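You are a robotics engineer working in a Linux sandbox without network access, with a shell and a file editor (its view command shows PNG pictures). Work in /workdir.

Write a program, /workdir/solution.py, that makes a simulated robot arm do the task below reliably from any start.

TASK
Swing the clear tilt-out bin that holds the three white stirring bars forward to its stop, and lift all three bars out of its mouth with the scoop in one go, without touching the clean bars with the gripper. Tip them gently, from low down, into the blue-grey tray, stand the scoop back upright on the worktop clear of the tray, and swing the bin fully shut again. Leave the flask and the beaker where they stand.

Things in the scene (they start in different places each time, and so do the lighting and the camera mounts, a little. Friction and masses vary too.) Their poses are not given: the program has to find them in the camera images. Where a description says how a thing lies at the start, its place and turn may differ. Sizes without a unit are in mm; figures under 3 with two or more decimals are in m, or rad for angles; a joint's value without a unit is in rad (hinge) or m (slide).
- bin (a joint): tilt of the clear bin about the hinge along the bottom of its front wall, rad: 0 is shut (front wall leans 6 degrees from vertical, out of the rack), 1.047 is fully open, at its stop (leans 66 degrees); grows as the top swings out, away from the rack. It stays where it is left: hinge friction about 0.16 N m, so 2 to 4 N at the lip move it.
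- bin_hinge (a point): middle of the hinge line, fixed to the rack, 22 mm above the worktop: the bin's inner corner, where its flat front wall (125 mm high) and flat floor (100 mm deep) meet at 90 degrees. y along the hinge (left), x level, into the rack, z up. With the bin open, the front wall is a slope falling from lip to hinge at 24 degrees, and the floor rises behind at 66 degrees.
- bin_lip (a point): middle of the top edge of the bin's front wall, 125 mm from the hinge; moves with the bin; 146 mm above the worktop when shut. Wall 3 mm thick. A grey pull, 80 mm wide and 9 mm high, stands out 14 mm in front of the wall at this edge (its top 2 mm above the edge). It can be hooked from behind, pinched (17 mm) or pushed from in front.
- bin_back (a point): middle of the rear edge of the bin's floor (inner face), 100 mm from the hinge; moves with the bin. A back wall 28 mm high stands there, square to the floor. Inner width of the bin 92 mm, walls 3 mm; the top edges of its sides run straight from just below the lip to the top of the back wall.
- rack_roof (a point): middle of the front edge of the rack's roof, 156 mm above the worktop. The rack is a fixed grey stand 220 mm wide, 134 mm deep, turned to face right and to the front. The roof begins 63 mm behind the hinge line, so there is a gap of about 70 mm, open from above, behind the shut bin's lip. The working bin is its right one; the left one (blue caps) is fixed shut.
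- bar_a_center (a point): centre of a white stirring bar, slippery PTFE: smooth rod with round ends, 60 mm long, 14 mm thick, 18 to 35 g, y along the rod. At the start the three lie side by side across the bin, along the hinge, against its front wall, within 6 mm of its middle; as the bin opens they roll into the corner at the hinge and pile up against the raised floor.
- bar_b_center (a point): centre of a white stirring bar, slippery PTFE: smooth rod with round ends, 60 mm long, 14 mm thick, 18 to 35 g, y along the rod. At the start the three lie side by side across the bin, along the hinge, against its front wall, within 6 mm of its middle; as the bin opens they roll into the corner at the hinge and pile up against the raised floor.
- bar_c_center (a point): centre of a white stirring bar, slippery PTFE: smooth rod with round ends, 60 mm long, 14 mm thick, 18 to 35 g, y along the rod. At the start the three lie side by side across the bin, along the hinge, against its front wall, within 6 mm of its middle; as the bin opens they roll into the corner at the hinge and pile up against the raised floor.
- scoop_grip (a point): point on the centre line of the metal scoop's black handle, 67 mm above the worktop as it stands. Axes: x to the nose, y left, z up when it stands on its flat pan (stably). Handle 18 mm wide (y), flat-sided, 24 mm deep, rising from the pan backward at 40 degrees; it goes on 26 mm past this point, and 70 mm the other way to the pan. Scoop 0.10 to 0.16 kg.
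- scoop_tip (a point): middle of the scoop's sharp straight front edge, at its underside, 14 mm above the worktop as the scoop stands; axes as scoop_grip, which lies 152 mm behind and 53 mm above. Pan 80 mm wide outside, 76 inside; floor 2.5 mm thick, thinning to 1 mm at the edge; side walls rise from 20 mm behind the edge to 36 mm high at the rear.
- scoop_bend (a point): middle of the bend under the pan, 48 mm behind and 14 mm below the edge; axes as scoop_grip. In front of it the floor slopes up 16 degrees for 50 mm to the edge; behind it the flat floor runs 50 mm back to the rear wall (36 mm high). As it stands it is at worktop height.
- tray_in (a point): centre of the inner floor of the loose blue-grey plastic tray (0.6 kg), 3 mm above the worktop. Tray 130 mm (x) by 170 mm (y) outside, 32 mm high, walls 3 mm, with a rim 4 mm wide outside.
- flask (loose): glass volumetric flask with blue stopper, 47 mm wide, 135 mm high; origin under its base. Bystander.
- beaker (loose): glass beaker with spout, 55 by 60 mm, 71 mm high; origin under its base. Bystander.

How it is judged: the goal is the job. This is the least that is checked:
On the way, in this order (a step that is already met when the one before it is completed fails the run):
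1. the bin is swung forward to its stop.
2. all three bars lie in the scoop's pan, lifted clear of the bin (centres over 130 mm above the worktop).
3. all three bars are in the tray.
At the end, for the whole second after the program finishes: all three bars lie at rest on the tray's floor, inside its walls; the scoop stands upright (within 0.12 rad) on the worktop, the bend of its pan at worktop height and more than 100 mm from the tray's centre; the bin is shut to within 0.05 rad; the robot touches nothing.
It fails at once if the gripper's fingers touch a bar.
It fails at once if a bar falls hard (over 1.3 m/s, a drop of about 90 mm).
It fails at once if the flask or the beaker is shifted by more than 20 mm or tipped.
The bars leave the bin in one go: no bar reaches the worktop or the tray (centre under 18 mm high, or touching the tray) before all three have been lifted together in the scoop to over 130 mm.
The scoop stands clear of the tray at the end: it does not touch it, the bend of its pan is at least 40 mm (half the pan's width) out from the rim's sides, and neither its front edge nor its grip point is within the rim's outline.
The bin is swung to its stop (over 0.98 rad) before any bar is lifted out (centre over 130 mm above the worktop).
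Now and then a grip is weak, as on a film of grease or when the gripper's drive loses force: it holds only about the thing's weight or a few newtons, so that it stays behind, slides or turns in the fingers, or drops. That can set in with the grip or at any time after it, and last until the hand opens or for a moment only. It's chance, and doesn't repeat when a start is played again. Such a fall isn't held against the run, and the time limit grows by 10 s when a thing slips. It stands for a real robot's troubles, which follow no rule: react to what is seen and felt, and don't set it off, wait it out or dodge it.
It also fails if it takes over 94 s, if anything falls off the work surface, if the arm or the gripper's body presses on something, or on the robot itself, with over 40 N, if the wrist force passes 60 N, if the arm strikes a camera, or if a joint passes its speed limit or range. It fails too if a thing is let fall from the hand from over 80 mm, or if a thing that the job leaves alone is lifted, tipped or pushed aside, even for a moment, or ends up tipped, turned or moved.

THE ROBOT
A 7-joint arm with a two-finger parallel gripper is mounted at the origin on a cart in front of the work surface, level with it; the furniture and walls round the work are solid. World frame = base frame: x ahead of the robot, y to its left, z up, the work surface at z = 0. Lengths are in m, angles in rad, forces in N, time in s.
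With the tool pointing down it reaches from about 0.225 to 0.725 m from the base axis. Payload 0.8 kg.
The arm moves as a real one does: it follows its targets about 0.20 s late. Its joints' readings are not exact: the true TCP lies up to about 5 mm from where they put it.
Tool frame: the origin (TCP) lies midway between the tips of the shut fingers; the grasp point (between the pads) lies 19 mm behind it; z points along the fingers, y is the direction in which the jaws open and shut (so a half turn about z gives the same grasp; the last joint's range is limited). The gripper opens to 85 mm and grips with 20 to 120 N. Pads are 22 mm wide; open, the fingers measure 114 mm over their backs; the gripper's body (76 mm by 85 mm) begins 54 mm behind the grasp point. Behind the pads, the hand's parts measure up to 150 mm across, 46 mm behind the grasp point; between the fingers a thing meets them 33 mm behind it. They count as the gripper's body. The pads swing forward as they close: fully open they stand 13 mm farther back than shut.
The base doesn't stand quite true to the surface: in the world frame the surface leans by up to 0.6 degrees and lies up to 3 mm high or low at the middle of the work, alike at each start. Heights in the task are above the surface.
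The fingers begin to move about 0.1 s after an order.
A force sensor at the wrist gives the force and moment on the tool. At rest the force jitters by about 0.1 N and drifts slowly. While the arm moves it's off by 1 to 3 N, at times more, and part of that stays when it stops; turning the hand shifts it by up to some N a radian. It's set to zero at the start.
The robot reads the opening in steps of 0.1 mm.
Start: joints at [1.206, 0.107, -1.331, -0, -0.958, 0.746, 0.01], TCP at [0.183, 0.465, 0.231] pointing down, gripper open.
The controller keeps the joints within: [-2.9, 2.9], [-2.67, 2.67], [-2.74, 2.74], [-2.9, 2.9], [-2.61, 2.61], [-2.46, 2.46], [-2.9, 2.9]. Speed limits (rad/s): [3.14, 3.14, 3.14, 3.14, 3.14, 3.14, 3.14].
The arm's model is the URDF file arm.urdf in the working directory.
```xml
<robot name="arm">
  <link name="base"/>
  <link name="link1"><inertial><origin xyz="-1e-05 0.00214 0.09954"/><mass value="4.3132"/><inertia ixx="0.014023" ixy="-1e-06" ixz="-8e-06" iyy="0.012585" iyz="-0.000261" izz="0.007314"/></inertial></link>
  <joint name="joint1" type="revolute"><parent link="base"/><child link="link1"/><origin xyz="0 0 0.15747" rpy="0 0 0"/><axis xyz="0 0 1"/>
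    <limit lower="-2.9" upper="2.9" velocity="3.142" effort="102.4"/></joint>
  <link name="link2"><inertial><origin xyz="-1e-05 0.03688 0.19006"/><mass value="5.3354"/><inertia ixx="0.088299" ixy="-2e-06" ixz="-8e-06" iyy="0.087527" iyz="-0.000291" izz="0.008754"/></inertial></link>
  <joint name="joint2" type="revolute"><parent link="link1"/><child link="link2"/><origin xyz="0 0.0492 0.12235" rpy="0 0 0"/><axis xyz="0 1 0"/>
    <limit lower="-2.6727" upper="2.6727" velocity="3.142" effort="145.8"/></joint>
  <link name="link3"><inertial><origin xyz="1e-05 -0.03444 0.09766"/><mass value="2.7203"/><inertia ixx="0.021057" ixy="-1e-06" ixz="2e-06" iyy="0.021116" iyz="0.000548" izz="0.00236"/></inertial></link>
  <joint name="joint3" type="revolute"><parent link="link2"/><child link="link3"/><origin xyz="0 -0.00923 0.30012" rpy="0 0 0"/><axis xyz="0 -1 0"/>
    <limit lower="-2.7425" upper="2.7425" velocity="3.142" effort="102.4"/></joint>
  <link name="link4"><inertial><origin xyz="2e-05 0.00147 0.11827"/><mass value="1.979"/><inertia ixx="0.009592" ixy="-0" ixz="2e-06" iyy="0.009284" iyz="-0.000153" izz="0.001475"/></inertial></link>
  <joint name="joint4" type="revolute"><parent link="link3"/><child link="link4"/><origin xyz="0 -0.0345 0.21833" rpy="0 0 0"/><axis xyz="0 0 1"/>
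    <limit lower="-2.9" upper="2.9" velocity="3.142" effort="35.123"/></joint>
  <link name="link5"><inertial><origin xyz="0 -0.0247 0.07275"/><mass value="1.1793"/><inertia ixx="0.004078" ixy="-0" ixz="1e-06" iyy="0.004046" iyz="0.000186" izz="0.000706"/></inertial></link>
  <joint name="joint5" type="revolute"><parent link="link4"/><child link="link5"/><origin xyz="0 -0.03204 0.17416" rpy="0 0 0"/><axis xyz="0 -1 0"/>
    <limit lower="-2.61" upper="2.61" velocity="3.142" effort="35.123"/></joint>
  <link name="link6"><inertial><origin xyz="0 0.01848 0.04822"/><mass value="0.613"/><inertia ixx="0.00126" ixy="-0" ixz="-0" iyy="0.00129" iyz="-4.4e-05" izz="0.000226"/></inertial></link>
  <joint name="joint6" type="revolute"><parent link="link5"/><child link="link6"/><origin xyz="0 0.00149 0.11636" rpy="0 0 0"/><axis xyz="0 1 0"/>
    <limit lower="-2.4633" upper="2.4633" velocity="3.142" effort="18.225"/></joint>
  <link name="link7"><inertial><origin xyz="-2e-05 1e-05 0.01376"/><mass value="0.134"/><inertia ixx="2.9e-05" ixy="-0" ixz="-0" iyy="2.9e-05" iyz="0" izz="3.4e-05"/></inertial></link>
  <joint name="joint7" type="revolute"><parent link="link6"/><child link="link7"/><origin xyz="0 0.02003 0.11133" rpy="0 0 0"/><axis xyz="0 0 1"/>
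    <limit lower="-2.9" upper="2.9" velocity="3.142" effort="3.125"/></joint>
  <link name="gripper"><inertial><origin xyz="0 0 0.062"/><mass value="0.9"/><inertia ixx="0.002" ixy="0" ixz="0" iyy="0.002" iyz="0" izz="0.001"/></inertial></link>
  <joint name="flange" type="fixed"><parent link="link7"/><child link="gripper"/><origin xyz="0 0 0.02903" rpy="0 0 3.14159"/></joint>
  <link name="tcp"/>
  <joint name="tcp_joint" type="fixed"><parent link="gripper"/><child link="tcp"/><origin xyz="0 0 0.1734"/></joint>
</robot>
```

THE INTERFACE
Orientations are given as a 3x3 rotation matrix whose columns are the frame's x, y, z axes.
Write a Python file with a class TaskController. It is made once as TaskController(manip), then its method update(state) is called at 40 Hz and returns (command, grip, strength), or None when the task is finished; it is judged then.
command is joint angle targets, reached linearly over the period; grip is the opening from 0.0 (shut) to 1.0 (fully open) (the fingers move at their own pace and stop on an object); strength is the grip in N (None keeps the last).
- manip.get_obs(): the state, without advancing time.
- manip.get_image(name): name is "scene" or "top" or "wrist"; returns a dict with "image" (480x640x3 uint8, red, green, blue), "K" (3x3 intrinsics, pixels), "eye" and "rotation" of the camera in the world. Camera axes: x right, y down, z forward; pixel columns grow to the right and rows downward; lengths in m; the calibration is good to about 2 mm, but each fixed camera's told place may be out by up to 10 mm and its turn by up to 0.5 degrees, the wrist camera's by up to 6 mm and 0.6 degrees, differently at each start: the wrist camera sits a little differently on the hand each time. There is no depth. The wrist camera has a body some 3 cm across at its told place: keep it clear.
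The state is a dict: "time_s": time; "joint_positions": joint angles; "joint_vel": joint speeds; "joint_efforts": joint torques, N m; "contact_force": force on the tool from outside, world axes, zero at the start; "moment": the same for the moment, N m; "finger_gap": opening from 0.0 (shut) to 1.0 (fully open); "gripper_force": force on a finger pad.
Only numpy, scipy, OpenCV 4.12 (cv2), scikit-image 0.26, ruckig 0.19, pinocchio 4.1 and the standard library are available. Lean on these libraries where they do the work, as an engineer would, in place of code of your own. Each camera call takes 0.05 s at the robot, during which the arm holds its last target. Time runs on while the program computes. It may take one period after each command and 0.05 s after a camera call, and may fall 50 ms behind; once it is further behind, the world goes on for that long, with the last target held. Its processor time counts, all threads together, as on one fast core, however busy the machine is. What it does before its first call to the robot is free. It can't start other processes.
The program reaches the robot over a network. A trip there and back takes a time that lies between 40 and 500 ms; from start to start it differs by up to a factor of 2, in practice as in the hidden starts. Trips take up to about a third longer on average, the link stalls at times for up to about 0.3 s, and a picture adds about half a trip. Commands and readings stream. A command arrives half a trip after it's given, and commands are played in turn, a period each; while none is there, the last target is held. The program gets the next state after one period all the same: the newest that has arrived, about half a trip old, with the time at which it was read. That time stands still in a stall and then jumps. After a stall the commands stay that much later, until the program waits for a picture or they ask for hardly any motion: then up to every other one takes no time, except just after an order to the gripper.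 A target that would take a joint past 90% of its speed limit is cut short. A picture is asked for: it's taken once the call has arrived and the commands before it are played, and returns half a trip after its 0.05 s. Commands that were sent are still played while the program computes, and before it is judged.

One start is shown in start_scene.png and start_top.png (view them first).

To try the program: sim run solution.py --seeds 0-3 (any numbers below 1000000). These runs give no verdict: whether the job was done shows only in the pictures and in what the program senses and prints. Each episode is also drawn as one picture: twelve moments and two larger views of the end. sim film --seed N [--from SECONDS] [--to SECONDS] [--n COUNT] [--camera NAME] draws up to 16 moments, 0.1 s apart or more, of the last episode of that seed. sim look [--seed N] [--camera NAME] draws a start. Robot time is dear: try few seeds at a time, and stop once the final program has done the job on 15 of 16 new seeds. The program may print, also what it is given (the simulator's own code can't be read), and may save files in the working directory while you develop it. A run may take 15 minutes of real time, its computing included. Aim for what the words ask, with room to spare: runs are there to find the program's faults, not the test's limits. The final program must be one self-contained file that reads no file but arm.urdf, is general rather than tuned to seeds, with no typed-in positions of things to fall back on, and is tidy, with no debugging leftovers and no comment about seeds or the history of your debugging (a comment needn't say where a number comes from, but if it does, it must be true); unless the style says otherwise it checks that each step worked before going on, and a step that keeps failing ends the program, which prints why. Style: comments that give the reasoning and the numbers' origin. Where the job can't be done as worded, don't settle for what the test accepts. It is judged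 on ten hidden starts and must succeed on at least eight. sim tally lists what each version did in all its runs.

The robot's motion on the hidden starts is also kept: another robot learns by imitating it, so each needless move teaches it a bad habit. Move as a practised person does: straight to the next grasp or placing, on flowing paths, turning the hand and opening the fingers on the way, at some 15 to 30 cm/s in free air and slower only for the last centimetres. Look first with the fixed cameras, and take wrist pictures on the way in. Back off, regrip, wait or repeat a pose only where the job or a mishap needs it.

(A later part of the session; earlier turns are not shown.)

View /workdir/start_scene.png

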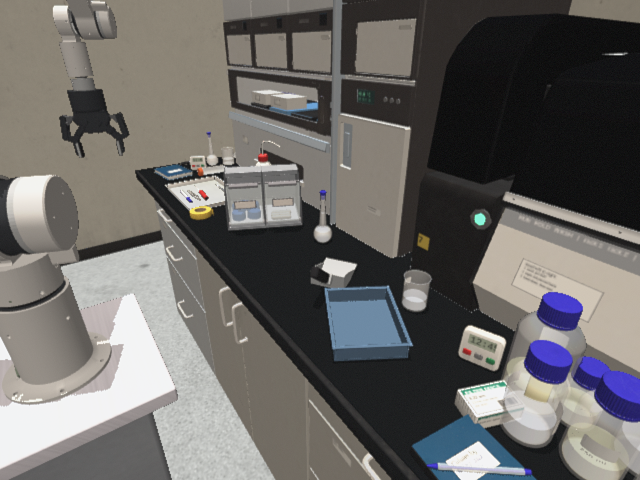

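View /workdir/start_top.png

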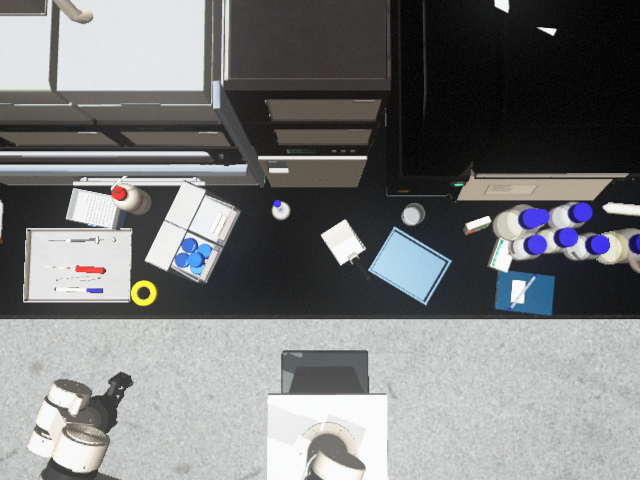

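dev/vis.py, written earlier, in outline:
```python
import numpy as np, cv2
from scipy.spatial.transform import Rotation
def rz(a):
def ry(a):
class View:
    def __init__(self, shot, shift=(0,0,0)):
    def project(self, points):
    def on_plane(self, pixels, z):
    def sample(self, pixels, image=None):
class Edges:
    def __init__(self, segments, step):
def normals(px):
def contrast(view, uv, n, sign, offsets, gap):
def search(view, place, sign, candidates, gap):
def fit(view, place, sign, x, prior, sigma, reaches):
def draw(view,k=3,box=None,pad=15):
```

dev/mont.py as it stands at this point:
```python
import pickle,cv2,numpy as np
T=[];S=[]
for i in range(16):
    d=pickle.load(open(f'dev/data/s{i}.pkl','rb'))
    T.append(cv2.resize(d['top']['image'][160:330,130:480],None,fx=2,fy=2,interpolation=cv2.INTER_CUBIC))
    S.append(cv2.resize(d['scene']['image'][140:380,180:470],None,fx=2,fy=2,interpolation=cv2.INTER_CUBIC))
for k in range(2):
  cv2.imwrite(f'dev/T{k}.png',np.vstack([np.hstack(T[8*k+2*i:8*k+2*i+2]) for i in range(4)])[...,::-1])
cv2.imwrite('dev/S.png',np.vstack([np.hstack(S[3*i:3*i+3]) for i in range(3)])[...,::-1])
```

```bash
cd /workdir; cat > solution.py <<'E'
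"""Scoop three stirring bars out of a tilt-out bin and tip them into a tray."""
import itertools
from collections import deque
from pathlib import Path

import cv2
import numpy as np
import pinocchio as pin
from scipy.spatial.transform import Rotation

MM = 1e-3
DT = 0.025
UP = np.array([0.0, 0.0, 1.0])
rad = np.radians


class Failure(Exception):
    """A step did not work and cannot be put right."""


def rz(angle):
    c, s = np.cos(angle), np.sin(angle)
    return np.array([[c, -s, 0], [s, c, 0], [0, 0, 1.0]])


def ry(angle):
    c, s = np.cos(angle), np.sin(angle)
    return np.array([[c, 0, s], [0, 1.0, 0], [-s, 0, c]])


def hand_axes(yaw, tilt):
    """Tool axes with level jaws; `tilt` turns the fingers from straight down towards heading `yaw`."""
    return rz(yaw) @ ry(-tilt) @ np.diag([1.0, -1.0, -1.0])


def to_world(pose, points):
    """Place points of a thing that stands at pose (x, y, z, yaw)."""
    return points @ rz(pose[3]).T + pose[:3]


def to_local(pose, points):
    return (points - pose[:3]) @ rz(pose[3])


# ---------------------------------------------------------------- shapes
# Rack frame: on the worktop under the hinge's middle, x into the rack, y to the left.

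BIN_OPEN = 1.047
HINGE = np.array([0, 0, 22]) * MM


def bin_axes(angle):
    """Unit vectors up the bin's front wall and along its floor, both from the hinge."""
    lean = angle + rad(6)
    return np.array([-np.sin(lean), 0, np.cos(lean)]), np.array([np.cos(lean), 0, np.sin(lean)])


def bin_point(angle, up_wall, along_floor):
    wall, floor = bin_axes(angle)
    return HINGE + up_wall * wall + along_floor * floor


class Edges:
    """Straight edges of a thing (ends in mm), sampled every `step` mm.

    An edge's sign is 1 if the picture is brighter to its left, -1 if darker, 0 if either.
    `points` holds the samples and, for the edges' directions, the points 1 mm further on.
    """

    def __init__(self, step, *edges):
        rows = []
        for start, end, sign in edges:
            start, end = np.array(start, float), np.array(end, float)
            length = np.linalg.norm(end - start)
            count = max(2, round(length / step))
            for share in (np.arange(count) + 0.7) / (count + 0.4):
                point = start + share * (end - start)
                rows.append(np.r_[point * MM, (point + (end - start) / length) * MM, sign])
        rows = np.array(rows)
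        self.points, self.signs = np.stack([rows[:, :3], rows[:, 3:6]]), rows[:, 6]


def outline(*corners, sign=1):
    return [(a, b, sign) for a, b in zip(corners, corners[1:])]


# Sizes that the task does not give were measured in wrist pictures: the rack runs from
# y = -55 to 163 and x = -9.5 to 123, and its two bins are 107.7 mm apart.
ROOF = outline((63, 163, 156), (63, -55.3, 156), (123, -55.3, 156), (123, 163, 156), (63, 163, 156))
RACK_FROM_ABOVE = Edges(8, *ROOF[1:], (*ROOF[0][:2], 0), *outline((-9.5, 163, 0), (-9.5, -55.3, 0), (40, -55.3, 0)))
RACK_ROOF = Edges(6, *ROOF)
CAPS_IN_RACK = np.array([46, 107, 0]) * MM
BIN_PITCH = 107.7 * MM
# A bin in its own axes (along the floor, left, up the wall): the bright top edges of its
# sides, and the pull's front.
BIN_EDGES = Edges(9, *[((12, y, 112.4), (100, y, 31.2), sign) for y, sign in ((49, -1), (46, 1), (-46, -1), (-49, 1))],
                  ((-16.2, 36, 127.5), (-16.2, -36, 127.5), 1))

TRAY_RIM = Edges(8, *outline((69, 89, 32), (-69, 89, 32), (-69, -89, 32), (69, -89, 32), (69, 89, 32)))
TRAY_OUTER = np.array([69, 89]) * MM
TRAY_INNER = np.array([62, 82]) * MM
TRAY_FLOOR, TRAY_HEIGHT = 3 * MM, 32 * MM

# Scoop frame: at the middle of its front edge, x to the nose; it stands with z = -14 mm on the worktop.
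SCOOP_STAND = 14 * MM
SCOOP_BEND = np.array([-48, 0, -14]) * MM
SCOOP_GRIP = np.array([-152, 0, 53]) * MM
PAN_OUTLINE = [*outline((-99, -40, 22), (-68, -40, 17), (-20, -40, -3.5), (0, -40, 0.5), (0, 40, 0.5),
                        (-20, 40, -3.5), (-68, 40, 17), (-99, 40, 22), (-99, 17, 22)),
               ((-99, -17, 22), (-99, -40, 22), 1)]
PAN_EDGES = Edges(3, *PAN_OUTLINE)
SCOOP_FROM_ABOVE = Edges(6, *PAN_OUTLINE, *[((-120, y, 38), (-165, y, 75), 0) for y in (-9, 9)],
                         ((-101, 14, 26), (-112, 14, 26), 1), ((-112, -14, 26), (-101, -14, 26), 1))
PAN_UNDERSIDE = np.array([(x, y, z) for x, z in ((0, 0), (-24, -7), (-48, -14), (-65, -14), (-82, -14), (-100, -14))
                          for y in (-40, 0, 40)]) * MM
SCOOP_HULL = np.vstack([PAN_UNDERSIDE, np.array([(-112, 0, 2), (-135, 0, 23), (-160, 0, 44), (-182, 0, 62)]) * MM])

# Tool frame. The wrist camera's told mount, and points that outline the hand and that camera.
CAMERA_PLACE = np.array([82.85, -19.03, -142.32]) * MM
CAMERA_AXES = Rotation.from_rotvec([-0.25385, -0.25527, 1.55396]).as_matrix()
HAND_HULL = np.array([(x, y, z) for half_x, half_y, z in ((11, 30, 0), (20, 75, -65), (38, 43, -75), (38, 43, -160))
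                      for x in (-half_x, half_x) for y in (-half_y, 0, half_y)] + [(98, -19, -130)]) * MM
# The fully open pads as the wrist camera sees them; the inner faces are 85 mm apart, the
# rest was measured in its pictures.
PAD_EDGES = Edges(2, ((8.5, -47.7, -14.5), (8.5, -43.5, -14.5), 1), ((8.5, 43.2, -14.5), (8.5, 44.6, -14.5), 1),
                  ((9, -42.5, -14.5), (-11, -42.5, -14.5), 1), ((-10, 42.5, -14.5), (8, 42.5, -14.5), 1),
                  ((-11, 42.5, -39), (-11, 42.5, -17), 1),
                  ((11, -43.6, -18), (11, -43.6, -49), -1), ((11, 43.6, -18), (11, 43.6, -49), 1),
                  ((11, -48.7, -27), (11, -48.7, -49), 1), ((11, 48.7, -33), (11, 48.7, -49), -1))
PAD_HALF_WIDTH = 11 * MM
GRASP_POINT = np.array([0, 0, -19]) * MM


# ---------------------------------------------------------------- vision

class View:
    """A picture with its camera. `shift` corrects the told place, in the camera's axes."""

    def __init__(self, shot, shift=(0, 0, 0)):
        self.rgb, self.K, self.axes = shot["image"], np.asarray(shot["K"]), np.asarray(shot["rotation"])
        self.eye = np.asarray(shot["eye"]) + self.axes @ shift
        self.grey = cv2.GaussianBlur(cv2.cvtColor(self.rgb, cv2.COLOR_RGB2GRAY).astype(np.float32), (0, 0), 0.7)

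    def project(self, points):
        rays = (points - self.eye) @ (self.axes @ self.K.T)
        return rays[..., :2] / np.maximum(rays[..., 2:], 1e-3)

    def on_plane(self, pixel, height):
        ray = self.axes @ np.linalg.solve(self.K, np.r_[pixel, 1])
        return self.eye + ray * (height - self.eye[2]) / ray[2]

    @staticmethod
    def sample(image, pixels):
        flat = pixels.astype(np.float32).reshape(len(pixels), -1, 2)
        values = cv2.remap(image, flat, None, cv2.INTER_LINEAR, borderMode=cv2.BORDER_REPLICATE)
        return values.reshape(pixels.shape[:-1] + image.shape[2:])

    def edge_pixels(self, points):
        """Pixels of edge samples, and the unit normals to the edges' left."""
        pixels = self.project(points)
        along = pixels[..., 1, :, :] - pixels[..., 0, :, :]
        along /= np.linalg.norm(along, axis=-1, keepdims=True) + 1e-9
        return pixels[..., 0, :, :], along[..., ::-1] * [1, -1]

    def contrast(self, pixels, across, signs):
        step = self.sample(self.grey, pixels + across) - self.sample(self.grey, pixels - across)
        return np.where(signs == 0, np.abs(step), step * signs)

    def search(self, place, signs, candidates, gap):
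        """The candidate whose edges, `place(candidate)`, part bright from dark best across +-`gap` pixels."""
        pixels, normals = self.edge_pixels(np.array([place(c) for c in candidates]))
        scores = np.tanh(self.contrast(pixels, gap * normals, signs) / 25).mean(1)
        return np.array(candidates[scores.argmax()], float)

    def fit(self, place, signs, start, spread, reaches):
        """Pull the edges `place(x)` on to the picture's, looking `reaches` pixels to each side in turn.

        Robust Gauss-Newton; `spread` says how far each parameter may be from `start`.
        Returns x and the share of the samples in view that then lie on an edge.
        """
        x, spread = np.array(start, float), np.array(spread, float)
        for reach in reaches:
            pixels, normals = self.edge_pixels(place(x))
            offsets = np.arange(-reach - 1, reach + 1.1, 0.5)
            profile = self.contrast(pixels[:, None] + normals[:, None] * offsets[:, None],
                                    0.8 * normals[:, None], signs[:, None])
            inner = profile[:, 1:-1]
            peaks = (inner >= profile[:, :-2]) & (inner > profile[:, 2:]) & (inner > 4)
            best = (peaks * np.sqrt(np.abs(inner)) * np.exp(-(offsets[1:-1] / reach) ** 2)).argmax(1) + 1
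            before, top, after = (profile[np.arange(len(best)), best + k] for k in (-1, 0, 1))
            in_view = ((pixels > 2) & (pixels < np.array(self.grey.shape[::-1]) - 3)).all(1)
            found = peaks.any(1) & in_view
            shifts = found * (offsets[best] + 0.25 * (after - before) / np.maximum(2 * top - before - after, 1e-3))
            slopes = np.column_stack([((self.project(place(x + nudge)[0]) - pixels) * normals).sum(1) / 0.01
                                      for nudge in np.diag(0.01 * spread)])
            step = np.zeros(len(x))
            for _ in range(4):
                weights = found * np.clip(top / 15, 0, 1) / (1 + ((shifts - slopes @ step) / (0.3 * reach)) ** 2)
                step = np.linalg.solve(slopes.T * weights @ slopes + np.eye(len(x)),
                                       slopes.T @ (weights * shifts) + (start - x) / spread)
            x = x + step * spread
        hits = found & (np.abs(shifts - slopes @ step) < 1.2)
        return x, hits.sum() / max(in_view.sum(), 0.5 * len(hits))

    def blobs(self, mask, height, least, most):
        """Centres, on the worktop, of the mask's blobs at `height` that cover `least` to `most` square mm."""
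        _, _, stats, centres = cv2.connectedComponentsWithStats(mask)
        areas = stats[1:, cv2.CC_STAT_AREA] * ((self.eye[2] - height) / self.K[0, 0] / MM) ** 2
        return [self.on_plane(c, height) * [1, 1, 0] for c in centres[1:][(areas > least) & (areas < most)]]


def grid(*axes):
    return np.array(list(itertools.product(*axes)))


def find_camera_shift(shot):
    """How far the wrist camera sits from its told place, from where it sees the open pads."""
    view = View({**shot, "eye": CAMERA_PLACE, "rotation": CAMERA_AXES})

    def place(shift):
        return PAD_EDGES.points - CAMERA_AXES @ shift

    steps = np.arange(-7.5, 8, 1.5) * MM
    shift = view.search(place, PAD_EDGES.signs, grid(steps, steps, steps[1::2]), 2)
    shift, quality = view.fit(place, PAD_EDGES.signs, shift, [5 * MM] * 3, (5, 4, 3, 2))
    if quality < 0.5:
        raise Failure("the wrist camera does not see the finger pads")
    return shift


def find_from_above(view, name, edges, centres, anchor, yaws, spread, height=0.0):
    """Pose of the thing whose point `anchor` lies within about `spread` of one of the blob centres."""
    def place(pose):
        return to_world(pose, edges.points)

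    steps = np.linspace(-spread, spread, 3)
    offsets = anchor + grid(steps, steps, [0])
    candidates = [np.r_[point + height * UP, yaw] for centre in centres for yaw in yaws
                  for point in centre - offsets @ rz(yaw).T]
    if candidates:
        pose = view.search(place, edges.signs, candidates, 2.5)
        pose, quality = view.fit(place, edges.signs, pose, [0.02, 0.02, 1e-4, 0.1], (4, 3, 2, 2))
        if quality > 0.5:
            pose[3] = (pose[3] + np.pi) % (2 * np.pi) - np.pi
            return pose
    raise Failure(f"the top camera does not show the {name}")


def bright_mask(view):
    """What stands out from the black worktop."""
    return (view.rgb.max(2) > 85).astype(np.uint8)


def find_rack(view):
    caps = cv2.inRange(cv2.cvtColor(view.rgb, cv2.COLOR_RGB2HSV), (100, 140, 70), (116, 255, 255))
    caps = cv2.morphologyEx(caps, cv2.MORPH_CLOSE, np.ones((5, 5)))
    # It faces right and to the front, so its x axis points left and away.
    return find_from_above(view, "rack", RACK_FROM_ABOVE, view.blobs(caps, 0.05, 2000, 9000), CAPS_IN_RACK,
                           rad(np.arange(0, 110, 3)), 6 * MM)


def tray_mask(rgb):
    return cv2.inRange(cv2.cvtColor(rgb, cv2.COLOR_RGB2HSV), (92, 28, 70), (116, 175, 255))


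def find_tray(view):
    mask = cv2.morphologyEx(tray_mask(view.rgb), cv2.MORPH_CLOSE, np.ones((5, 5)))
    mask = cv2.morphologyEx(mask, cv2.MORPH_OPEN, np.ones((9, 9)))
    return find_from_above(view, "tray", TRAY_RIM, view.blobs(mask, TRAY_HEIGHT, 14000, 32000), np.zeros(3),
                           rad(np.arange(-90, 90, 4)), 6 * MM)


def find_scoop(view):
    # The opening parts the pan from a round neighbour that touches it in the picture.
    mask = cv2.morphologyEx(bright_mask(view) & ~tray_mask(view.rgb), cv2.MORPH_CLOSE, np.ones((3, 3)))
    mask = cv2.morphologyEx(mask, cv2.MORPH_OPEN, cv2.getStructuringElement(cv2.MORPH_ELLIPSE, (19, 19)))
    return find_from_above(view, "scoop", SCOOP_FROM_ABOVE, view.blobs(mask, 0.02, 4500, 11000),
                           np.array([-50, 0, 0]) * MM, rad(np.arange(-180, 180, 6)), 4 * MM, SCOOP_STAND)


def rack_edges(x):
    """Edges of the rack at pose x[:4] with the working bin at angle x[4]."""
    bins = [BIN_EDGES.points @ ry(-angle - rad(6)).T + HINGE + [0, y, 0] for angle, y in ((0, BIN_PITCH), (x[4], 0))]
    return to_world(x, np.concatenate([RACK_ROOF.points, *bins], axis=1))


RACK_SIGNS = np.r_[RACK_ROOF.signs, BIN_EDGES.signs, BIN_EDGES.signs]


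# ---------------------------------------------------------------- free space

class Surroundings:
    """Distances to the things on the worktop, from the top picture, in a few classes of height."""

    CELL = 4 * MM
    ORIGIN = np.array([0.0, -0.7])
    SHAPE = (225, 350)

    def __init__(self, view, rack, tray, scoop):
        cells = np.dstack([*np.indices(self.SHAPE) * self.CELL + self.ORIGIN[:, None, None], np.zeros(self.SHAPE)])
        pixels = view.project(cells)

        def covers(pose, low, high, margin):
            corners = grid(*zip(np.array(low) * MM - [margin, margin, 0], np.array(high) * MM + [margin, margin, 0]))
            mask = np.zeros(view.grey.shape, np.uint8)
            cv2.fillConvexPoly(mask, cv2.convexHull(view.project(to_world(pose, corners)).round().astype(np.int32)), 1)
            return mask

        def box(pose, low, high):
            local = to_local(pose, cells)[..., :2] / MM
            return ((local > low) & (local < high)).all(2)

        known = (covers(rack, (-30, -56, 0), (124, 164, 156), 6 * MM) | covers(tray, (-69, -89, 0), (69, 89, 32), 5 * MM)
                 | covers(scoop, (-100, -40, -14), (0, 40, 22), 5 * MM) | covers(scoop, (-185, -14, 0), (-100, 14, 80), 5 * MM))
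        other = view.sample(cv2.morphologyEx(bright_mask(view) & ~known, cv2.MORPH_OPEN, np.ones((3, 3))), pixels) > 0
        # The worktop's front edge is the last row of bright floor before the scoop.
        rows = np.flatnonzero(other[:self.cell(scoop)[0]].mean(1) > 0.7)
        self.front = cells[rows[-1] + 2, 0, 0]
        other[:rows[-1] + 3] = False
        # Small blobs are the glassware: the flask if there is a blue stopper, else no taller than the beaker.
        stopper = view.sample(cv2.inRange(cv2.cvtColor(view.rgb, cv2.COLOR_RGB2HSV), (112, 120, 90), (135, 255, 255)), pixels)
        _, labels, stats, _ = cv2.connectedComponentsWithStats(other.astype(np.uint8))
        small = other & (stats[:, 2:4].max(1) * self.CELL < 0.1)[labels]
        flask = small & np.isin(labels, labels[stopper > 0])
        # The dark instruments behind the work look like worktop, so nothing beyond the loose things counts as free.
        in_tray = box(tray, -TRAY_OUTER / MM, TRAY_OUTER / MM)
        loose = flask | in_tray | box(scoop, (-100, -40), (0, 40))
        beyond = cells[..., 0] > cells[loose][:, 0].max() + 0.02
        self.layers = {"tall": (1.0, other & ~small | beyond), "flask": (0.14, flask), "low": (0.075, small & ~flask),
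                       "tray": (TRAY_HEIGHT, in_tray), "rack": (0.156, box(rack, (20, -56), (124, 164)) | box(rack, (-30, 56), (124, 164))),
                       "bin": (0.075, box(rack, (-125, -50), (20, 50)))}
        self.layers = {name: (height, cv2.distanceTransform((~mask).astype(np.uint8), cv2.DIST_L2, 5) * self.CELL)
                       for name, (height, mask) in self.layers.items()}
        self.offset = np.zeros(3)

    def cell(self, points):
        index = ((points[..., :2] - self.ORIGIN) / self.CELL + 0.5).astype(int)
        return np.clip(index[..., 0], 0, self.SHAPE[0] - 1), np.clip(index[..., 1], 0, self.SHAPE[1] - 1)

    def clearance(self, points, ignore=()):
        points = points - self.offset
        cell = self.cell(points)
        return np.sqrt(np.min([distance[cell] ** 2 + np.maximum(points[..., 2] - height, 0) ** 2
                               for name, (height, distance) in self.layers.items() if name not in ignore], axis=0))


def hull_at(poses, hull):
    """World points of a tool-frame hull at hand poses (..., 5)."""
    yaw, tilt = poses[..., 3, None], poses[..., 4, None]
    ahead = hull[:, 0] * np.cos(tilt) + hull[:, 2] * np.sin(tilt)
    rise = hull[:, 0] * np.sin(tilt) - hull[:, 2] * np.cos(tilt)
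    return poses[..., None, :3] + np.stack([ahead * np.cos(yaw) + hull[:, 1] * np.sin(yaw),
                                            ahead * np.sin(yaw) - hull[:, 1] * np.cos(yaw), rise], -1)


def bezier(controls, count):
    t = np.linspace(0, 1, count)[:, None]
    return np.hstack([(1 - t) ** 3, 3 * t * (1 - t) ** 2, 3 * t ** 2 * (1 - t), t ** 3]) @ controls


# ---------------------------------------------------------------- arm

class Arm:
    """Kinematics for hand poses (x, y, z of the TCP, yaw, tilt)."""

    def __init__(self):
        urdf = Path("arm.urdf")
        self.model = pin.buildModelFromUrdf(str(urdf if urdf.exists() else Path(__file__).with_name("arm.urdf")))
        self.data = self.model.createData()
        self.tcp = self.model.getFrameId("tcp")

    def frame(self, joints):
        pin.framesForwardKinematics(self.model, self.data, np.asarray(joints))
        return self.data.oMf[self.tcp].translation.copy(), self.data.oMf[self.tcp].rotation.copy()

    def pose(self, joints):
        point, axes = self.frame(joints)
        return np.r_[point, np.arctan2(axes[0, 1], -axes[1, 1]), np.arctan2(axes[2, 0], -axes[2, 2])]

    def solve(self, pose, joints, ease):
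        """Joints near `joints` that give `pose`. The spare freedom eases the two wrist bends towards equal shares."""
        goal = hand_axes(*pose[3:])
        drift = np.zeros(7)
        drift[4:6] = -ease * (joints[4] + joints[5] + 0.2)
        for _ in range(3):
            point, axes = self.frame(joints)
            error = np.r_[pose[:3] - point, pin.log3(goal @ axes.T)]
            jacobian = pin.computeFrameJacobian(self.model, self.data, joints, self.tcp, pin.LOCAL_WORLD_ALIGNED)
            joints = joints + drift + jacobian.T @ np.linalg.solve(jacobian @ jacobian.T + 1e-5 * np.eye(6),
                                                                   error - jacobian @ drift)
            drift[:] = 0
        return np.clip(joints, self.model.lowerPositionLimit + 0.03, self.model.upperPositionLimit - 0.03)


class Hold:
    """How the scoop sits in the hand: its front edge in the tool frame, and the hand's tilt when it is level."""

    def __init__(self, tip, tilt):
        self.tip, self.tilt = np.array(tip), tilt

    def in_tool(self, points):
        return points @ hand_axes(0, self.tilt) + self.tip

    def hand(self, tip, yaw, pitch):
        """The hand pose that puts the front edge at `tip`, the nose `pitch` down."""
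        return np.r_[tip - hand_axes(yaw, self.tilt - pitch) @ self.tip, yaw, self.tilt - pitch]

    def tip_at(self, hand):
        return hand[:3] + hand_axes(*hand[3:]) @ self.tip

    def hull(self):
        return np.vstack([HAND_HULL, self.in_tool(SCOOP_HULL)])


# ---------------------------------------------------------------- the job

FREE_SPEED = 0.28
ACCELERATION = 0.7     # 4 degrees' worth of gravity: the bars stay at the back of the pan
TURN_RADIUS = 0.2      # a turn of the hand counts as this much travel per radian
SMOOTHING = np.hanning(12)[1:-1] / np.hanning(12).sum()
HAND_TILT = 0.5        # fingers lean ahead, which keeps the wrist away from the instruments and the work in view
DIG_PITCH = rad(44)    # 40 degrees lays the pan's nose flat on the open bin's wall; 4 more put only its edge there
CARRY_PITCH = rad(-8)
POUR_PITCH = rad(38)
HANDLE_OPENING = 0.6
GRIP_FORCE = 120


class TaskController:
    def __init__(self, manip):
        self.manip = manip
        self.arm = Arm()
        self.state = manip.get_obs()
        self.joints = np.array(self.state["joint_positions"])
        self.aim = self.arm.pose(self.joints)
        self.recent = deque([self.aim] * len(SMOOTHING), len(SMOOTHING))
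        self.speed = 0.0
        self.opening, self.strength = 1.0, 40
        self.wrench = deque(maxlen=8)
        self.steps = self.run()

    def update(self, state):
        self.state = state
        self.wrench.append(np.r_[state["contact_force"], state["moment"]])
        try:
            next(self.steps)
        except StopIteration:
            return None
        except Failure as failure:
            print(f"Stopped at {state['time_s']:.1f} s: {failure}")
            return None
        self.recent.append(self.aim)
        self.joints = self.arm.solve(SMOOTHING @ np.array(self.recent), self.joints, 0.1 * self.speed)
        return self.joints, self.opening, self.strength

    def note(self, *a):
        pass

    # ---- motion

    def hand(self):
        return self.arm.pose(self.state["joint_positions"])

    def felt(self, count=3):
        return np.mean(list(self.wrench)[-count:], axis=0)

    def wait(self, seconds):
        self.speed = 0.0
        for _ in range(round(seconds / DT)):
            yield

    def halt(self, pose):
        self.aim, self.speed = pose, 0.0
        self.recent.extend([pose] * len(SMOOTHING))

    def move(self, poses, speed, end_speed=0.0, until=None):
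        """Run through the poses without stopping. Returns True if `until()` cut the move short."""
        poses = np.vstack([self.aim, poses])
        steps = np.diff(poses, axis=0)
        lengths = np.maximum(np.linalg.norm(steps[:, :3], axis=1), TURN_RADIUS * np.linalg.norm(steps[:, 3:], axis=1))
        marks = np.r_[0, np.cumsum(lengths + 1e-9)]
        done = 0.0
        while done < marks[-1]:
            if until and until():
                return True
            braking = np.sqrt(end_speed ** 2 + 2 * ACCELERATION * (marks[-1] - done))
            self.speed = min(speed, self.speed + ACCELERATION * DT, braking)
            done += self.speed * DT
            self.aim = np.array([np.interp(done, marks, column) for column in poses.T])
            yield
        self.speed = min(self.speed, end_speed)
        return False

    def arc_to(self, goal, hull, leave=UP, arrive=UP, ignore=(), margin=0.025):
        """The shortest of a family of smooth arcs to `goal` that keeps `hull` clear of things."""
        start = self.aim
        inward = -(start[:3] + goal[:3]) * [1, 1, 0]
        inward /= np.linalg.norm(inward)
        reach = (0.03, 0.07, 0.12, 0.19)
        controls = np.array([[start, start + np.r_[a * leave + bow * inward + (goal[:3] - start[:3]) * lead, 0, 0],
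                              goal + np.r_[b * arrive + bow * inward, 0, 0], goal]
                             for a, b, bow, lead in grid(reach, reach, (0, 0.06, 0.12), (0, 0.25))])
        paths = bezier(controls, 16)
        legs = np.linalg.norm(np.diff(paths[..., :3], axis=1), axis=2)
        gaps = self.around.clearance(hull_at(paths[:, 1:-1], hull), ignore).min(2)
        costs = legs.sum(1) + 0.3 * (np.maximum(1 - gaps / margin, 0) ** 2).sum(1)
        self.note('arc', costs.argmin(), gaps[costs.argmin()] * 1e3)
        return bezier(controls[costs.argmin()], 40)

    # ---- looking

    def wrist_view(self):
        return View(self.manip.get_image("wrist"), self.camera_shift)

    def survey(self):
        view = View(self.manip.get_image("top"))
        self.camera_shift = find_camera_shift(self.manip.get_image("wrist"))
        self.rack, self.tray, self.scoop = find_rack(view), find_tray(view), find_scoop(view)
        self.around = Surroundings(view, self.rack, self.tray, self.scoop)
        self.note('survey', self.camera_shift * 1e3, self.rack, self.tray, self.scoop, self.around.front)

    def locate_rack(self):
        view = self.wrist_view()
        steps = np.arange(-20, 21, 2.5) * MM
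        guess = np.r_[self.rack, 0]
        guess = view.search(rack_edges, RACK_SIGNS, guess + grid(steps, steps, [0], [0], [0]), 2.5)
        fitted, quality = view.fit(rack_edges, RACK_SIGNS, guess, [0.01, 0.01, 0.005, 0.04, 1e-3], (8, 6, 4, 3, 2, 2))
        self.note('rack', fitted, (fitted[:4] - self.rack) * 1e3, quality)
        self.rack = fitted[:4]

    def locate_scoop(self):
        view = self.wrist_view()

        def place(pose):
            return to_world(pose, PAN_EDGES.points)

        steps = np.arange(-24, 25, 4) * MM
        guess = view.search(place, PAN_EDGES.signs, self.scoop + grid(steps, steps, [0], [0]), 5)
        fitted, quality = view.fit(place, PAN_EDGES.signs, guess, [0.01, 0.01, 0.004, 0.06], (8, 5, 3, 2, 2))
        self.note('scoop', fitted, (fitted - self.scoop) * 1e3, quality)
        shift = fitted[:3] - self.scoop[:3]
        self.scoop = fitted
        return shift

    def tool_view(self):
        return View({**self.manip.get_image("wrist"), "eye": CAMERA_PLACE, "rotation": CAMERA_AXES}, self.camera_shift)

    def measure_hold(self):
        view = self.tool_view()

        def place(x):
            return Hold(x[:3], x[3]).in_tool(PAN_EDGES.points)

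        guess = np.r_[self.hold.tip, self.hold.tilt]
        fitted, quality = view.fit(place, PAN_EDGES.signs, guess, [0.004, 0.004, 0.004, 0.04], (8, 5, 3, 2, 2))
        self.note('hold', (fitted - guess) * 1e3, quality)
        return Hold(fitted[:3], fitted[3]), quality

    # ---- the bin

    def at_rack(self, point, tilt=HAND_TILT):
        return np.r_[to_world(self.rack, point), self.rack[3], tilt]

    def hooking(self, angle, gap=0.0):
        """Hand pose with the shut fingertips' near corner on the inside of the front wall, 13 mm under the lip."""
        return self.at_rack(bin_point(angle, 112 * MM, gap) + hand_axes(0, HAND_TILT) @ [PAD_HALF_WIDTH, 0, 0])

    def pushing(self, angle, gap=0.0):
        """Hand pose with the shut fingers' far side against the pull's face, reaching 12 mm past its top edge."""
        axes = hand_axes(0, HAND_TILT)
        top, bottom = (bin_point(angle, height, -17 * MM) for height in (127 * MM, 118 * MM))
        proud = max(0.0, (top - bottom) @ axes[:, 0])
        return self.at_rack(top + axes @ [-PAD_HALF_WIDTH - proud - gap, 0, 12 * MM])

    def pressed(self, direction, force):
        """A test for the push from outside along `direction` having grown by `force`."""
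        base = self.felt(8)
        return lambda: (self.felt() - base)[:3] @ direction > force

    def open_bin(self):
        self.opening = 0.0
        above = self.at_rack(np.array([-0.01, 0, 0.2]))
        front = self.at_rack(np.array([-0.11, 0.03, 0.235]))
        third = self.aim + (front - self.aim) / 2
        yield from self.move(bezier(np.array([self.aim, third, front, above]), 40), FREE_SPEED, 0.08)
        self.locate_rack()
        self.note('hook')
        yield from self.move([self.hooking(0, 14 * MM) + np.r_[0.025 * UP, 0, 0], self.hooking(0, 8 * MM)], 0.15, 0.08)
        yield from self.move([self.hooking(a) for a in np.linspace(0.03, BIN_OPEN - 0.05, 20)], 0.12, 0.02)
        self.note('stop')
        stop = self.pressed(rz(self.rack[3]) @ bin_axes(BIN_OPEN)[1], 4)
        hit = yield from self.move([self.hooking(BIN_OPEN), self.hooking(BIN_OPEN, -10 * MM)], 0.02, until=stop)
        self.note('open', hit, (self.hand() - self.hooking(BIN_OPEN)) * 1e3)
        self.halt(self.hand())

    def shut_bin(self):
        ready = self.pushing(BIN_OPEN, 15 * MM)
        back = -hand_axes(*ready[3:])[:, 2]
        path = self.arc_to(ready, HAND_HULL[6:], arrive=back)
        yield from self.move(path[:10], FREE_SPEED, FREE_SPEED)
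        self.opening = 0.0
        yield from self.move(path[10:], FREE_SPEED, 0.06)
        self.note('push')
        yield from self.move([self.pushing(a) for a in np.linspace(BIN_OPEN, 0.05, 20)], 0.12, 0.02)
        stop = self.pressed(rz(self.rack[3]) @ -bin_axes(0)[1], 4)
        hit = yield from self.move([self.pushing(0), self.pushing(-0.08)], 0.02, until=stop)
        self.note('shut', hit, (self.hand() - self.pushing(0)) * 1e3)
        self.halt(self.hand())
        yield from self.move([self.at_rack(np.array([-0.075, 0, 0.175]))], 0.2)
        yield from self.wait(0.3)
        self.wrist_view()

    # ---- the scoop

    def take_scoop(self):
        axes = hand_axes(0, HAND_TILT)
        self.hold = Hold(GRASP_POINT - SCOOP_GRIP @ axes, HAND_TILT)
        back = rz(self.scoop[3]) @ -axes[:, 2]

        def grasp(stand_off=0.0):
            return self.hold.hand(self.scoop[:3] + stand_off * back, self.scoop[3], 0)

        path = self.arc_to(grasp(0.045), HAND_HULL, arrive=back)
        yield from self.move(path[:10], FREE_SPEED, FREE_SPEED)
        self.opening = HANDLE_OPENING
        yield from self.move(path[10:], FREE_SPEED, 0.06)
        shift = self.locate_scoop()
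        self.tray[:3] += shift
        self.around.offset = shift
        yield from self.move([grasp(0.025), grasp()], 0.12)
        yield from self.wait(0.15)
        self.opening, self.strength = 0.0, GRIP_FORCE
        self.note('close')
        yield from self.wait(0.8)
        self.note('closed', self.state['finger_gap'], self.state['gripper_force'])
        self.hold, _ = self.measure_hold()

    def in_bin(self, up_wall, along_floor, pitch):
        return self.hold.hand(to_world(self.rack, bin_point(BIN_OPEN, up_wall, along_floor)), self.rack[3], pitch)

    def tip_in_bin(self):
        tip = to_local(self.rack, self.hold.tip_at(self.hand())) - HINGE
        return np.array(bin_axes(BIN_OPEN)) @ tip

    def dig(self):
        wall, floor = (rz(self.rack[3]) @ axis for axis in bin_axes(BIN_OPEN))
        path = self.arc_to(self.in_bin(100 * MM, 45 * MM, DIG_PITCH - 0.15), self.hold.hull(), arrive=(wall + floor) / 1.4)
        yield from self.move(path, FREE_SPEED, 0.06)
        self.measure_hold()
        yield from self.move([self.in_bin(80 * MM, 22 * MM, DIG_PITCH), self.in_bin(62 * MM, 5 * MM, DIG_PITCH)], 0.1, 0.01)
        yield from self.move([self.in_bin(62 * MM, 3 * MM, DIG_PITCH)], 0.01, 0.01)
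        self.note('wall')
        hit = yield from self.move([self.in_bin(62 * MM, -8 * MM, DIG_PITCH)], 0.01, until=self.pressed(floor, 2))
        level = self.tip_in_bin()[1]
        self.note('wall hit', hit, self.tip_in_bin() * 1e3)
        self.halt(self.hand())
        yield from self.move([self.in_bin(15 * MM, level, DIG_PITCH)], 0.06, 0.02)
        hit = yield from self.move([self.in_bin(-8 * MM, level, DIG_PITCH)], 0.015, until=self.pressed(wall, 4))
        end = self.tip_in_bin()[0]
        self.note('corner', hit, self.tip_in_bin() * 1e3)
        self.halt(self.hand())
        self.tool_view()
        sweep = []
        for pitch in np.linspace(DIG_PITCH, CARRY_PITCH, 25):
            sag = -(PAN_UNDERSIDE @ ry(pitch).T @ bin_axes(BIN_OPEN)[1]).min()
            sweep.append(self.in_bin(end + 1.5 * MM, level + sag + min(4 * MM, 0.03 * (DIG_PITCH - pitch)), pitch))
        yield from self.move(sweep, 0.1, 0.05)
        self.note('swept')
        out = [self.hold.hand(to_world(self.rack, np.array(p) * MM), self.rack[3], CARRY_PITCH) for p in ((-12, 0, 118), (-35, 0, 170))]
        yield from self.move(out, 0.18, 0.08)
        self.measure_hold()

    def pour_height(self, tips, yaw, pitch):
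        """Lowest heights of the front edge, at `tips` (tray frame), that keep the pan off the tray."""
        points = SCOOP_HULL @ (rz(yaw) @ ry(pitch)).T
        inside = (np.abs(tips[:, None, :2] + points[:, :2]) < TRAY_INNER - 12 * MM).all(2)
        return (np.where(inside, TRAY_FLOOR, TRAY_HEIGHT) + 7 * MM - points[:, 2]).max(1)

    def plan_pour(self):
        best = (np.inf,)
        tips = grid(np.arange(-40, 41, 5), np.arange(-50, 51, 5), [0]) * MM
        for yaw in self.rack[3] + rad(np.arange(-60, 46, 5)):
            turn = yaw - self.tray[3]
            # Room in front of the edge for three bars side by side.
            runout = np.array([(0, 40, 0), (0, -40, 0), (46, 32, 0), (46, -32, 0)]) * MM @ rz(turn).T
            fits = tips[(np.abs(tips[:, None, :2] + runout[:, :2]) < TRAY_INNER - 6 * MM).all((1, 2))]
            if not len(fits):
                continue
            heights = self.pour_height(fits, turn, rad(20)) + 0.05 * np.linalg.norm(fits, axis=1)
            tip = fits[heights.argmin()]
            poses = [self.hold.hand(to_world(self.tray, tip + self.pour_height(tip[None], turn, pitch) * UP), yaw, pitch)
                     for pitch in (0, POUR_PITCH)]
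            gap = self.around.clearance(hull_at(np.array(poses), self.hold.hull()), ("tray",)).min()
            cost = heights.min() + 0.015 * abs(yaw - self.rack[3] + 0.2) + 3 * max(0.0, 0.03 - gap)
            if cost < best[0]:
                best = (cost, tip, yaw, gap)
        self.note('pour', best)
        return best[1:3]

    def pour(self):
        tip, yaw = self.plan_pour()

        def pouring(pitch, extra=0.0):
            height = self.pour_height(tip[None], yaw - self.tray[3], pitch)[0] + extra
            return self.hold.hand(to_world(self.tray, tip + height * UP), yaw, pitch)

        path = self.arc_to(pouring(CARRY_PITCH, 0.01), self.hold.hull(), leave=-rz(self.rack[3])[:, 0])
        yield from self.move(path, FREE_SPEED, 0.1)
        self.note('tip', [self.pour_height(tip[None], yaw - self.tray[3], rad(p))[0] * 1e3 for p in (0, 16, 22, 38)])
        yield from self.move([pouring(p) for p in np.linspace(0, rad(12), 4)], 0.12, 0.06)
        yield from self.move([pouring(p) for p in np.linspace(rad(14), POUR_PITCH, 8)], 0.07, 0.07)
        yield from self.move([pouring(POUR_PITCH, 0.035) - np.r_[0.015 * rz(yaw)[:, 0], 0, 0]], 0.08, 0.08)
        self.wrist_view()

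    def plan_rest(self):
        best = (np.inf,)
        bin_front = to_world(self.rack, np.array([-0.14, 0, 0]))
        tips = grid(np.arange(self.around.front, 0.7, 0.015), self.tray[1] + np.arange(-0.3, 0.31, 0.015), [self.scoop[2]])
        for yaw in self.aim[3] + rad(np.arange(-45, 46, 15)):
            hands = self.hold.hand(np.zeros(3), yaw, 0) + np.c_[tips, np.zeros((len(tips), 2))]
            points = hull_at(hands, self.hold.hull())
            scoop = points[:, len(HAND_HULL):]
            gaps = np.minimum(self.around.clearance(scoop * [1, 1, 0]).min(1), self.around.clearance(points).min(1))
            gaps = np.minimum(gaps, scoop[:, :len(PAN_UNDERSIDE), 0].min(1) - self.around.front)
            # The hand needs 150 by 150 mm in front of the open bin to shut it.
            lane = np.abs(to_local(self.rack, scoop)[..., :2] - [-0.16, 0]) - [0.06, 0.05]
            gaps = np.minimum(gaps, lane.max(2).min(1))
            bend = np.abs(to_local(self.tray, tips + rz(yaw) @ SCOOP_BEND)[:, :2]) - TRAY_OUTER
            gaps = np.minimum(gaps, bend.max(1) - 0.035)
            costs = (np.linalg.norm(hands[:, :2] - self.aim[:2], axis=1) + np.linalg.norm(hands[:, :2] - bin_front[:2], axis=1)
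                     + 0.1 * abs(yaw - self.aim[3]) + 0.1 * abs(yaw - self.rack[3]) + 40 * np.maximum(0.03 - gaps, 0)
                     + 10 * np.maximum(0.3 - np.linalg.norm(hands[:, :2], axis=1), 0))
            if costs.min() < best[0]:
                best = (costs.min(), np.r_[tips[costs.argmin()], yaw], gaps[costs.argmin()])
        self.note('rest', best)
        return best[1]

    def stand_scoop(self):
        self.scoop = self.plan_rest()

        def standing(height):
            return self.hold.hand(self.scoop[:3] + height * UP, self.scoop[3], 0)

        yield from self.move(self.arc_to(standing(0.012), self.hold.hull()), FREE_SPEED, 0.03)
        yield from self.move([standing(0.003)], 0.03, 0.015)
        hit = yield from self.move([standing(-0.01)], 0.015, until=self.pressed(UP, 2))
        self.note('down', hit, (self.hand() - standing(0)) * 1e3)
        self.halt(self.hand())
        self.opening = HANDLE_OPENING
        yield from self.wait(0.4)
        back = -hand_axes(*self.aim[3:])[:, 2]
        yield from self.move([self.aim + np.r_[0.045 * back, 0, 0]], 0.2, 0.2)
        self.locate_scoop()

    def run(self):
        self.survey()
        yield from self.open_bin()
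        yield from self.take_scoop()
        yield from self.dig()
        yield from self.pour()
        yield from self.stand_scoop()
        yield from self.shut_bin()
E
cat > dev/t4.py <<'E'
import sys,pickle,time,glob;sys.path.insert(0,'.');sys.path.insert(0,'dev')
from solution import *
from vis import mont
np.set_printoptions(suppress=True,precision=3,linewidth=170)
L=[]
for i in range(len(glob.glob('dev/data/s*.pkl'))):
    d=pickle.load(open(f'dev/data/s{i}.pkl','rb'));T=[time.process_time()]
    v=View(d['top']);r=find_rack(v);T+=[time.process_time()];t=find_tray(v);T+=[time.process_time()];s=find_scoop(v);T+=[time.process_time()];A=Surroundings(v,r,t,s);T+=[time.process_time()];c=find_camera_shift(d['wrist']);T+=[time.process_time()]
    print(i,r,t,s,round(A.front,3),c*1e3,np.diff(T))
    im=np.zeros((*A.SHAPE,3),'uint8')
    for (k,(h,D)),c in zip(A.layers.items(),[(90,90,90),(0,0,255),(255,255,255),(100,200,255),(0,200,0),(0,100,0)]): im[D==0]=c
    im[A.cell(to_world(s,SCOOP_FROM_ABOVE.points[0]))]=(255,0,0)
    L.append(cv2.resize(im[60:200,40:310][::-1,::-1],None,fx=1.7,fy=1.7))
mont(L,4,'dev/Z.png')
E
python3 dev/t4.py
```

View /workdir/dev/Z.png

```text
0 [ 0.588  0.26  -0.     1.284] [ 0.455 -0.311  0.    -0.312] [0.578 0.015 0.014 0.655] 0.356 [0.119 1.484 2.483] [0.02  0.017 0.033 0.034 0.014]
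1 [ 0.582  0.258 -0.     0.923] [0.531 0.053 0.    0.734] [ 0.573 -0.205  0.014  0.876] 0.364 [-0.292 -2.581 -1.373] [0.017 0.015 0.029 0.035 0.013]
2 [ 0.59   0.302 -0.     1.137] [ 0.553 -0.041  0.     1.476] [ 0.518 -0.2    0.014  0.993] 0.348 [ 4.279 -0.647  0.593] [0.014 0.014 0.045 0.035 0.013]
3 [ 0.592  0.254 -0.     0.9  ] [ 0.484 -0.251  0.    -1.165] [ 0.576 -0.009  0.014  0.813] 0.36 [-1.657 -1.441  0.434] [0.016 0.014 0.029 0.034 0.012]
4 [ 0.594  0.279 -0.     0.967] [ 0.465 -0.218  0.     0.54 ] [ 0.61  -0.019  0.014  0.528] 0.356 [-0.971  6.169 -1.076] [0.016 0.015 0.028 0.034 0.012]
5 [ 0.585  0.255 -0.     1.002] [ 0.498 -0.224  0.     1.516] [ 0.606 -0.018  0.014  0.749] 0.356 [-1.504  0.561  4.208] [0.016 0.014 0.064 0.034 0.012]
6 [ 0.588  0.266 -0.     0.915] [ 0.48   0.028 -0.    -1.305] [ 0.571 -0.209  0.014  0.558] 0.348 [ 0.207  4.427 -4.265] [0.015 0.013 0.042 0.036 0.012]
7 [ 0.588  0.284 -0.     0.965] [ 0.55  -0.226  0.     1.426] [ 0.598 -0.026  0.014  0.524] 0.36 [1.961 1.483 1.578] [0.014 0.014 0.044 0.035 0.013]
8 [ 0.598  0.254 -0.     0.937] [ 0.47  -0.238  0.    -0.58 ] [0.571 0.038 0.014 0.982] 0.356 [ 3.981 -0.701 -3.568] [0.015 0.014 0.029 0.034 0.013]
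9 [ 0.618  0.261 -0.     1.093] [ 0.568 -0.004  0.    -1.302] [ 0.543 -0.197  0.014  0.986] 0.368 [-1.961  1.23   1.729] [0.017 0.016 0.041 0.035 0.012]
10 [ 0.588  0.288 -0.     1.095] [ 0.458  0.043  0.    -1.477] [ 0.548 -0.228  0.014  0.638] 0.356 [ 2.597 -0.255  1.32 ] [0.016 0.015 0.027 0.033 0.013]
11 [ 0.553  0.264 -0.     0.91 ] [ 0.478 -0.186  0.     1.02 ] [ 0.611 -0.011  0.014  0.739] 0.344 [-1.129 -2.405 -2.514] [0.016 0.014 0.029 0.032 0.011]
12 [ 0.576  0.293 -0.     0.938] [ 0.522 -0.264  0.    -1.28 ] [0.598 0.044 0.014 0.936] 0.356 [0.799 2.519 4.078] [0.015 0.014 0.039 0.032 0.012]
13 [ 0.602  0.272 -0.     1.123] [0.488 0.021 0.    1.145] [ 0.544 -0.208  0.014  0.719] 0.352 [-1.047 -0.995  0.256] [0.014 0.013 0.039 0.033 0.012]
14 [ 0.604  0.291 -0.     0.967] [ 0.567  0.034  0.    -1.502] [ 0.562 -0.231  0.014  0.759] 0.364 [-2.488  0.699  2.911] [0.014 0.014 0.026 0.032 0.011]
15 [ 0.584  0.287 -0.     0.913] [ 0.458 -0.285  0.    -0.341] [0.577 0.042 0.014 0.982] 0.356 [5.697 1.705 3.893] [0.015 0.013 0.053 0.032 0.011]
```

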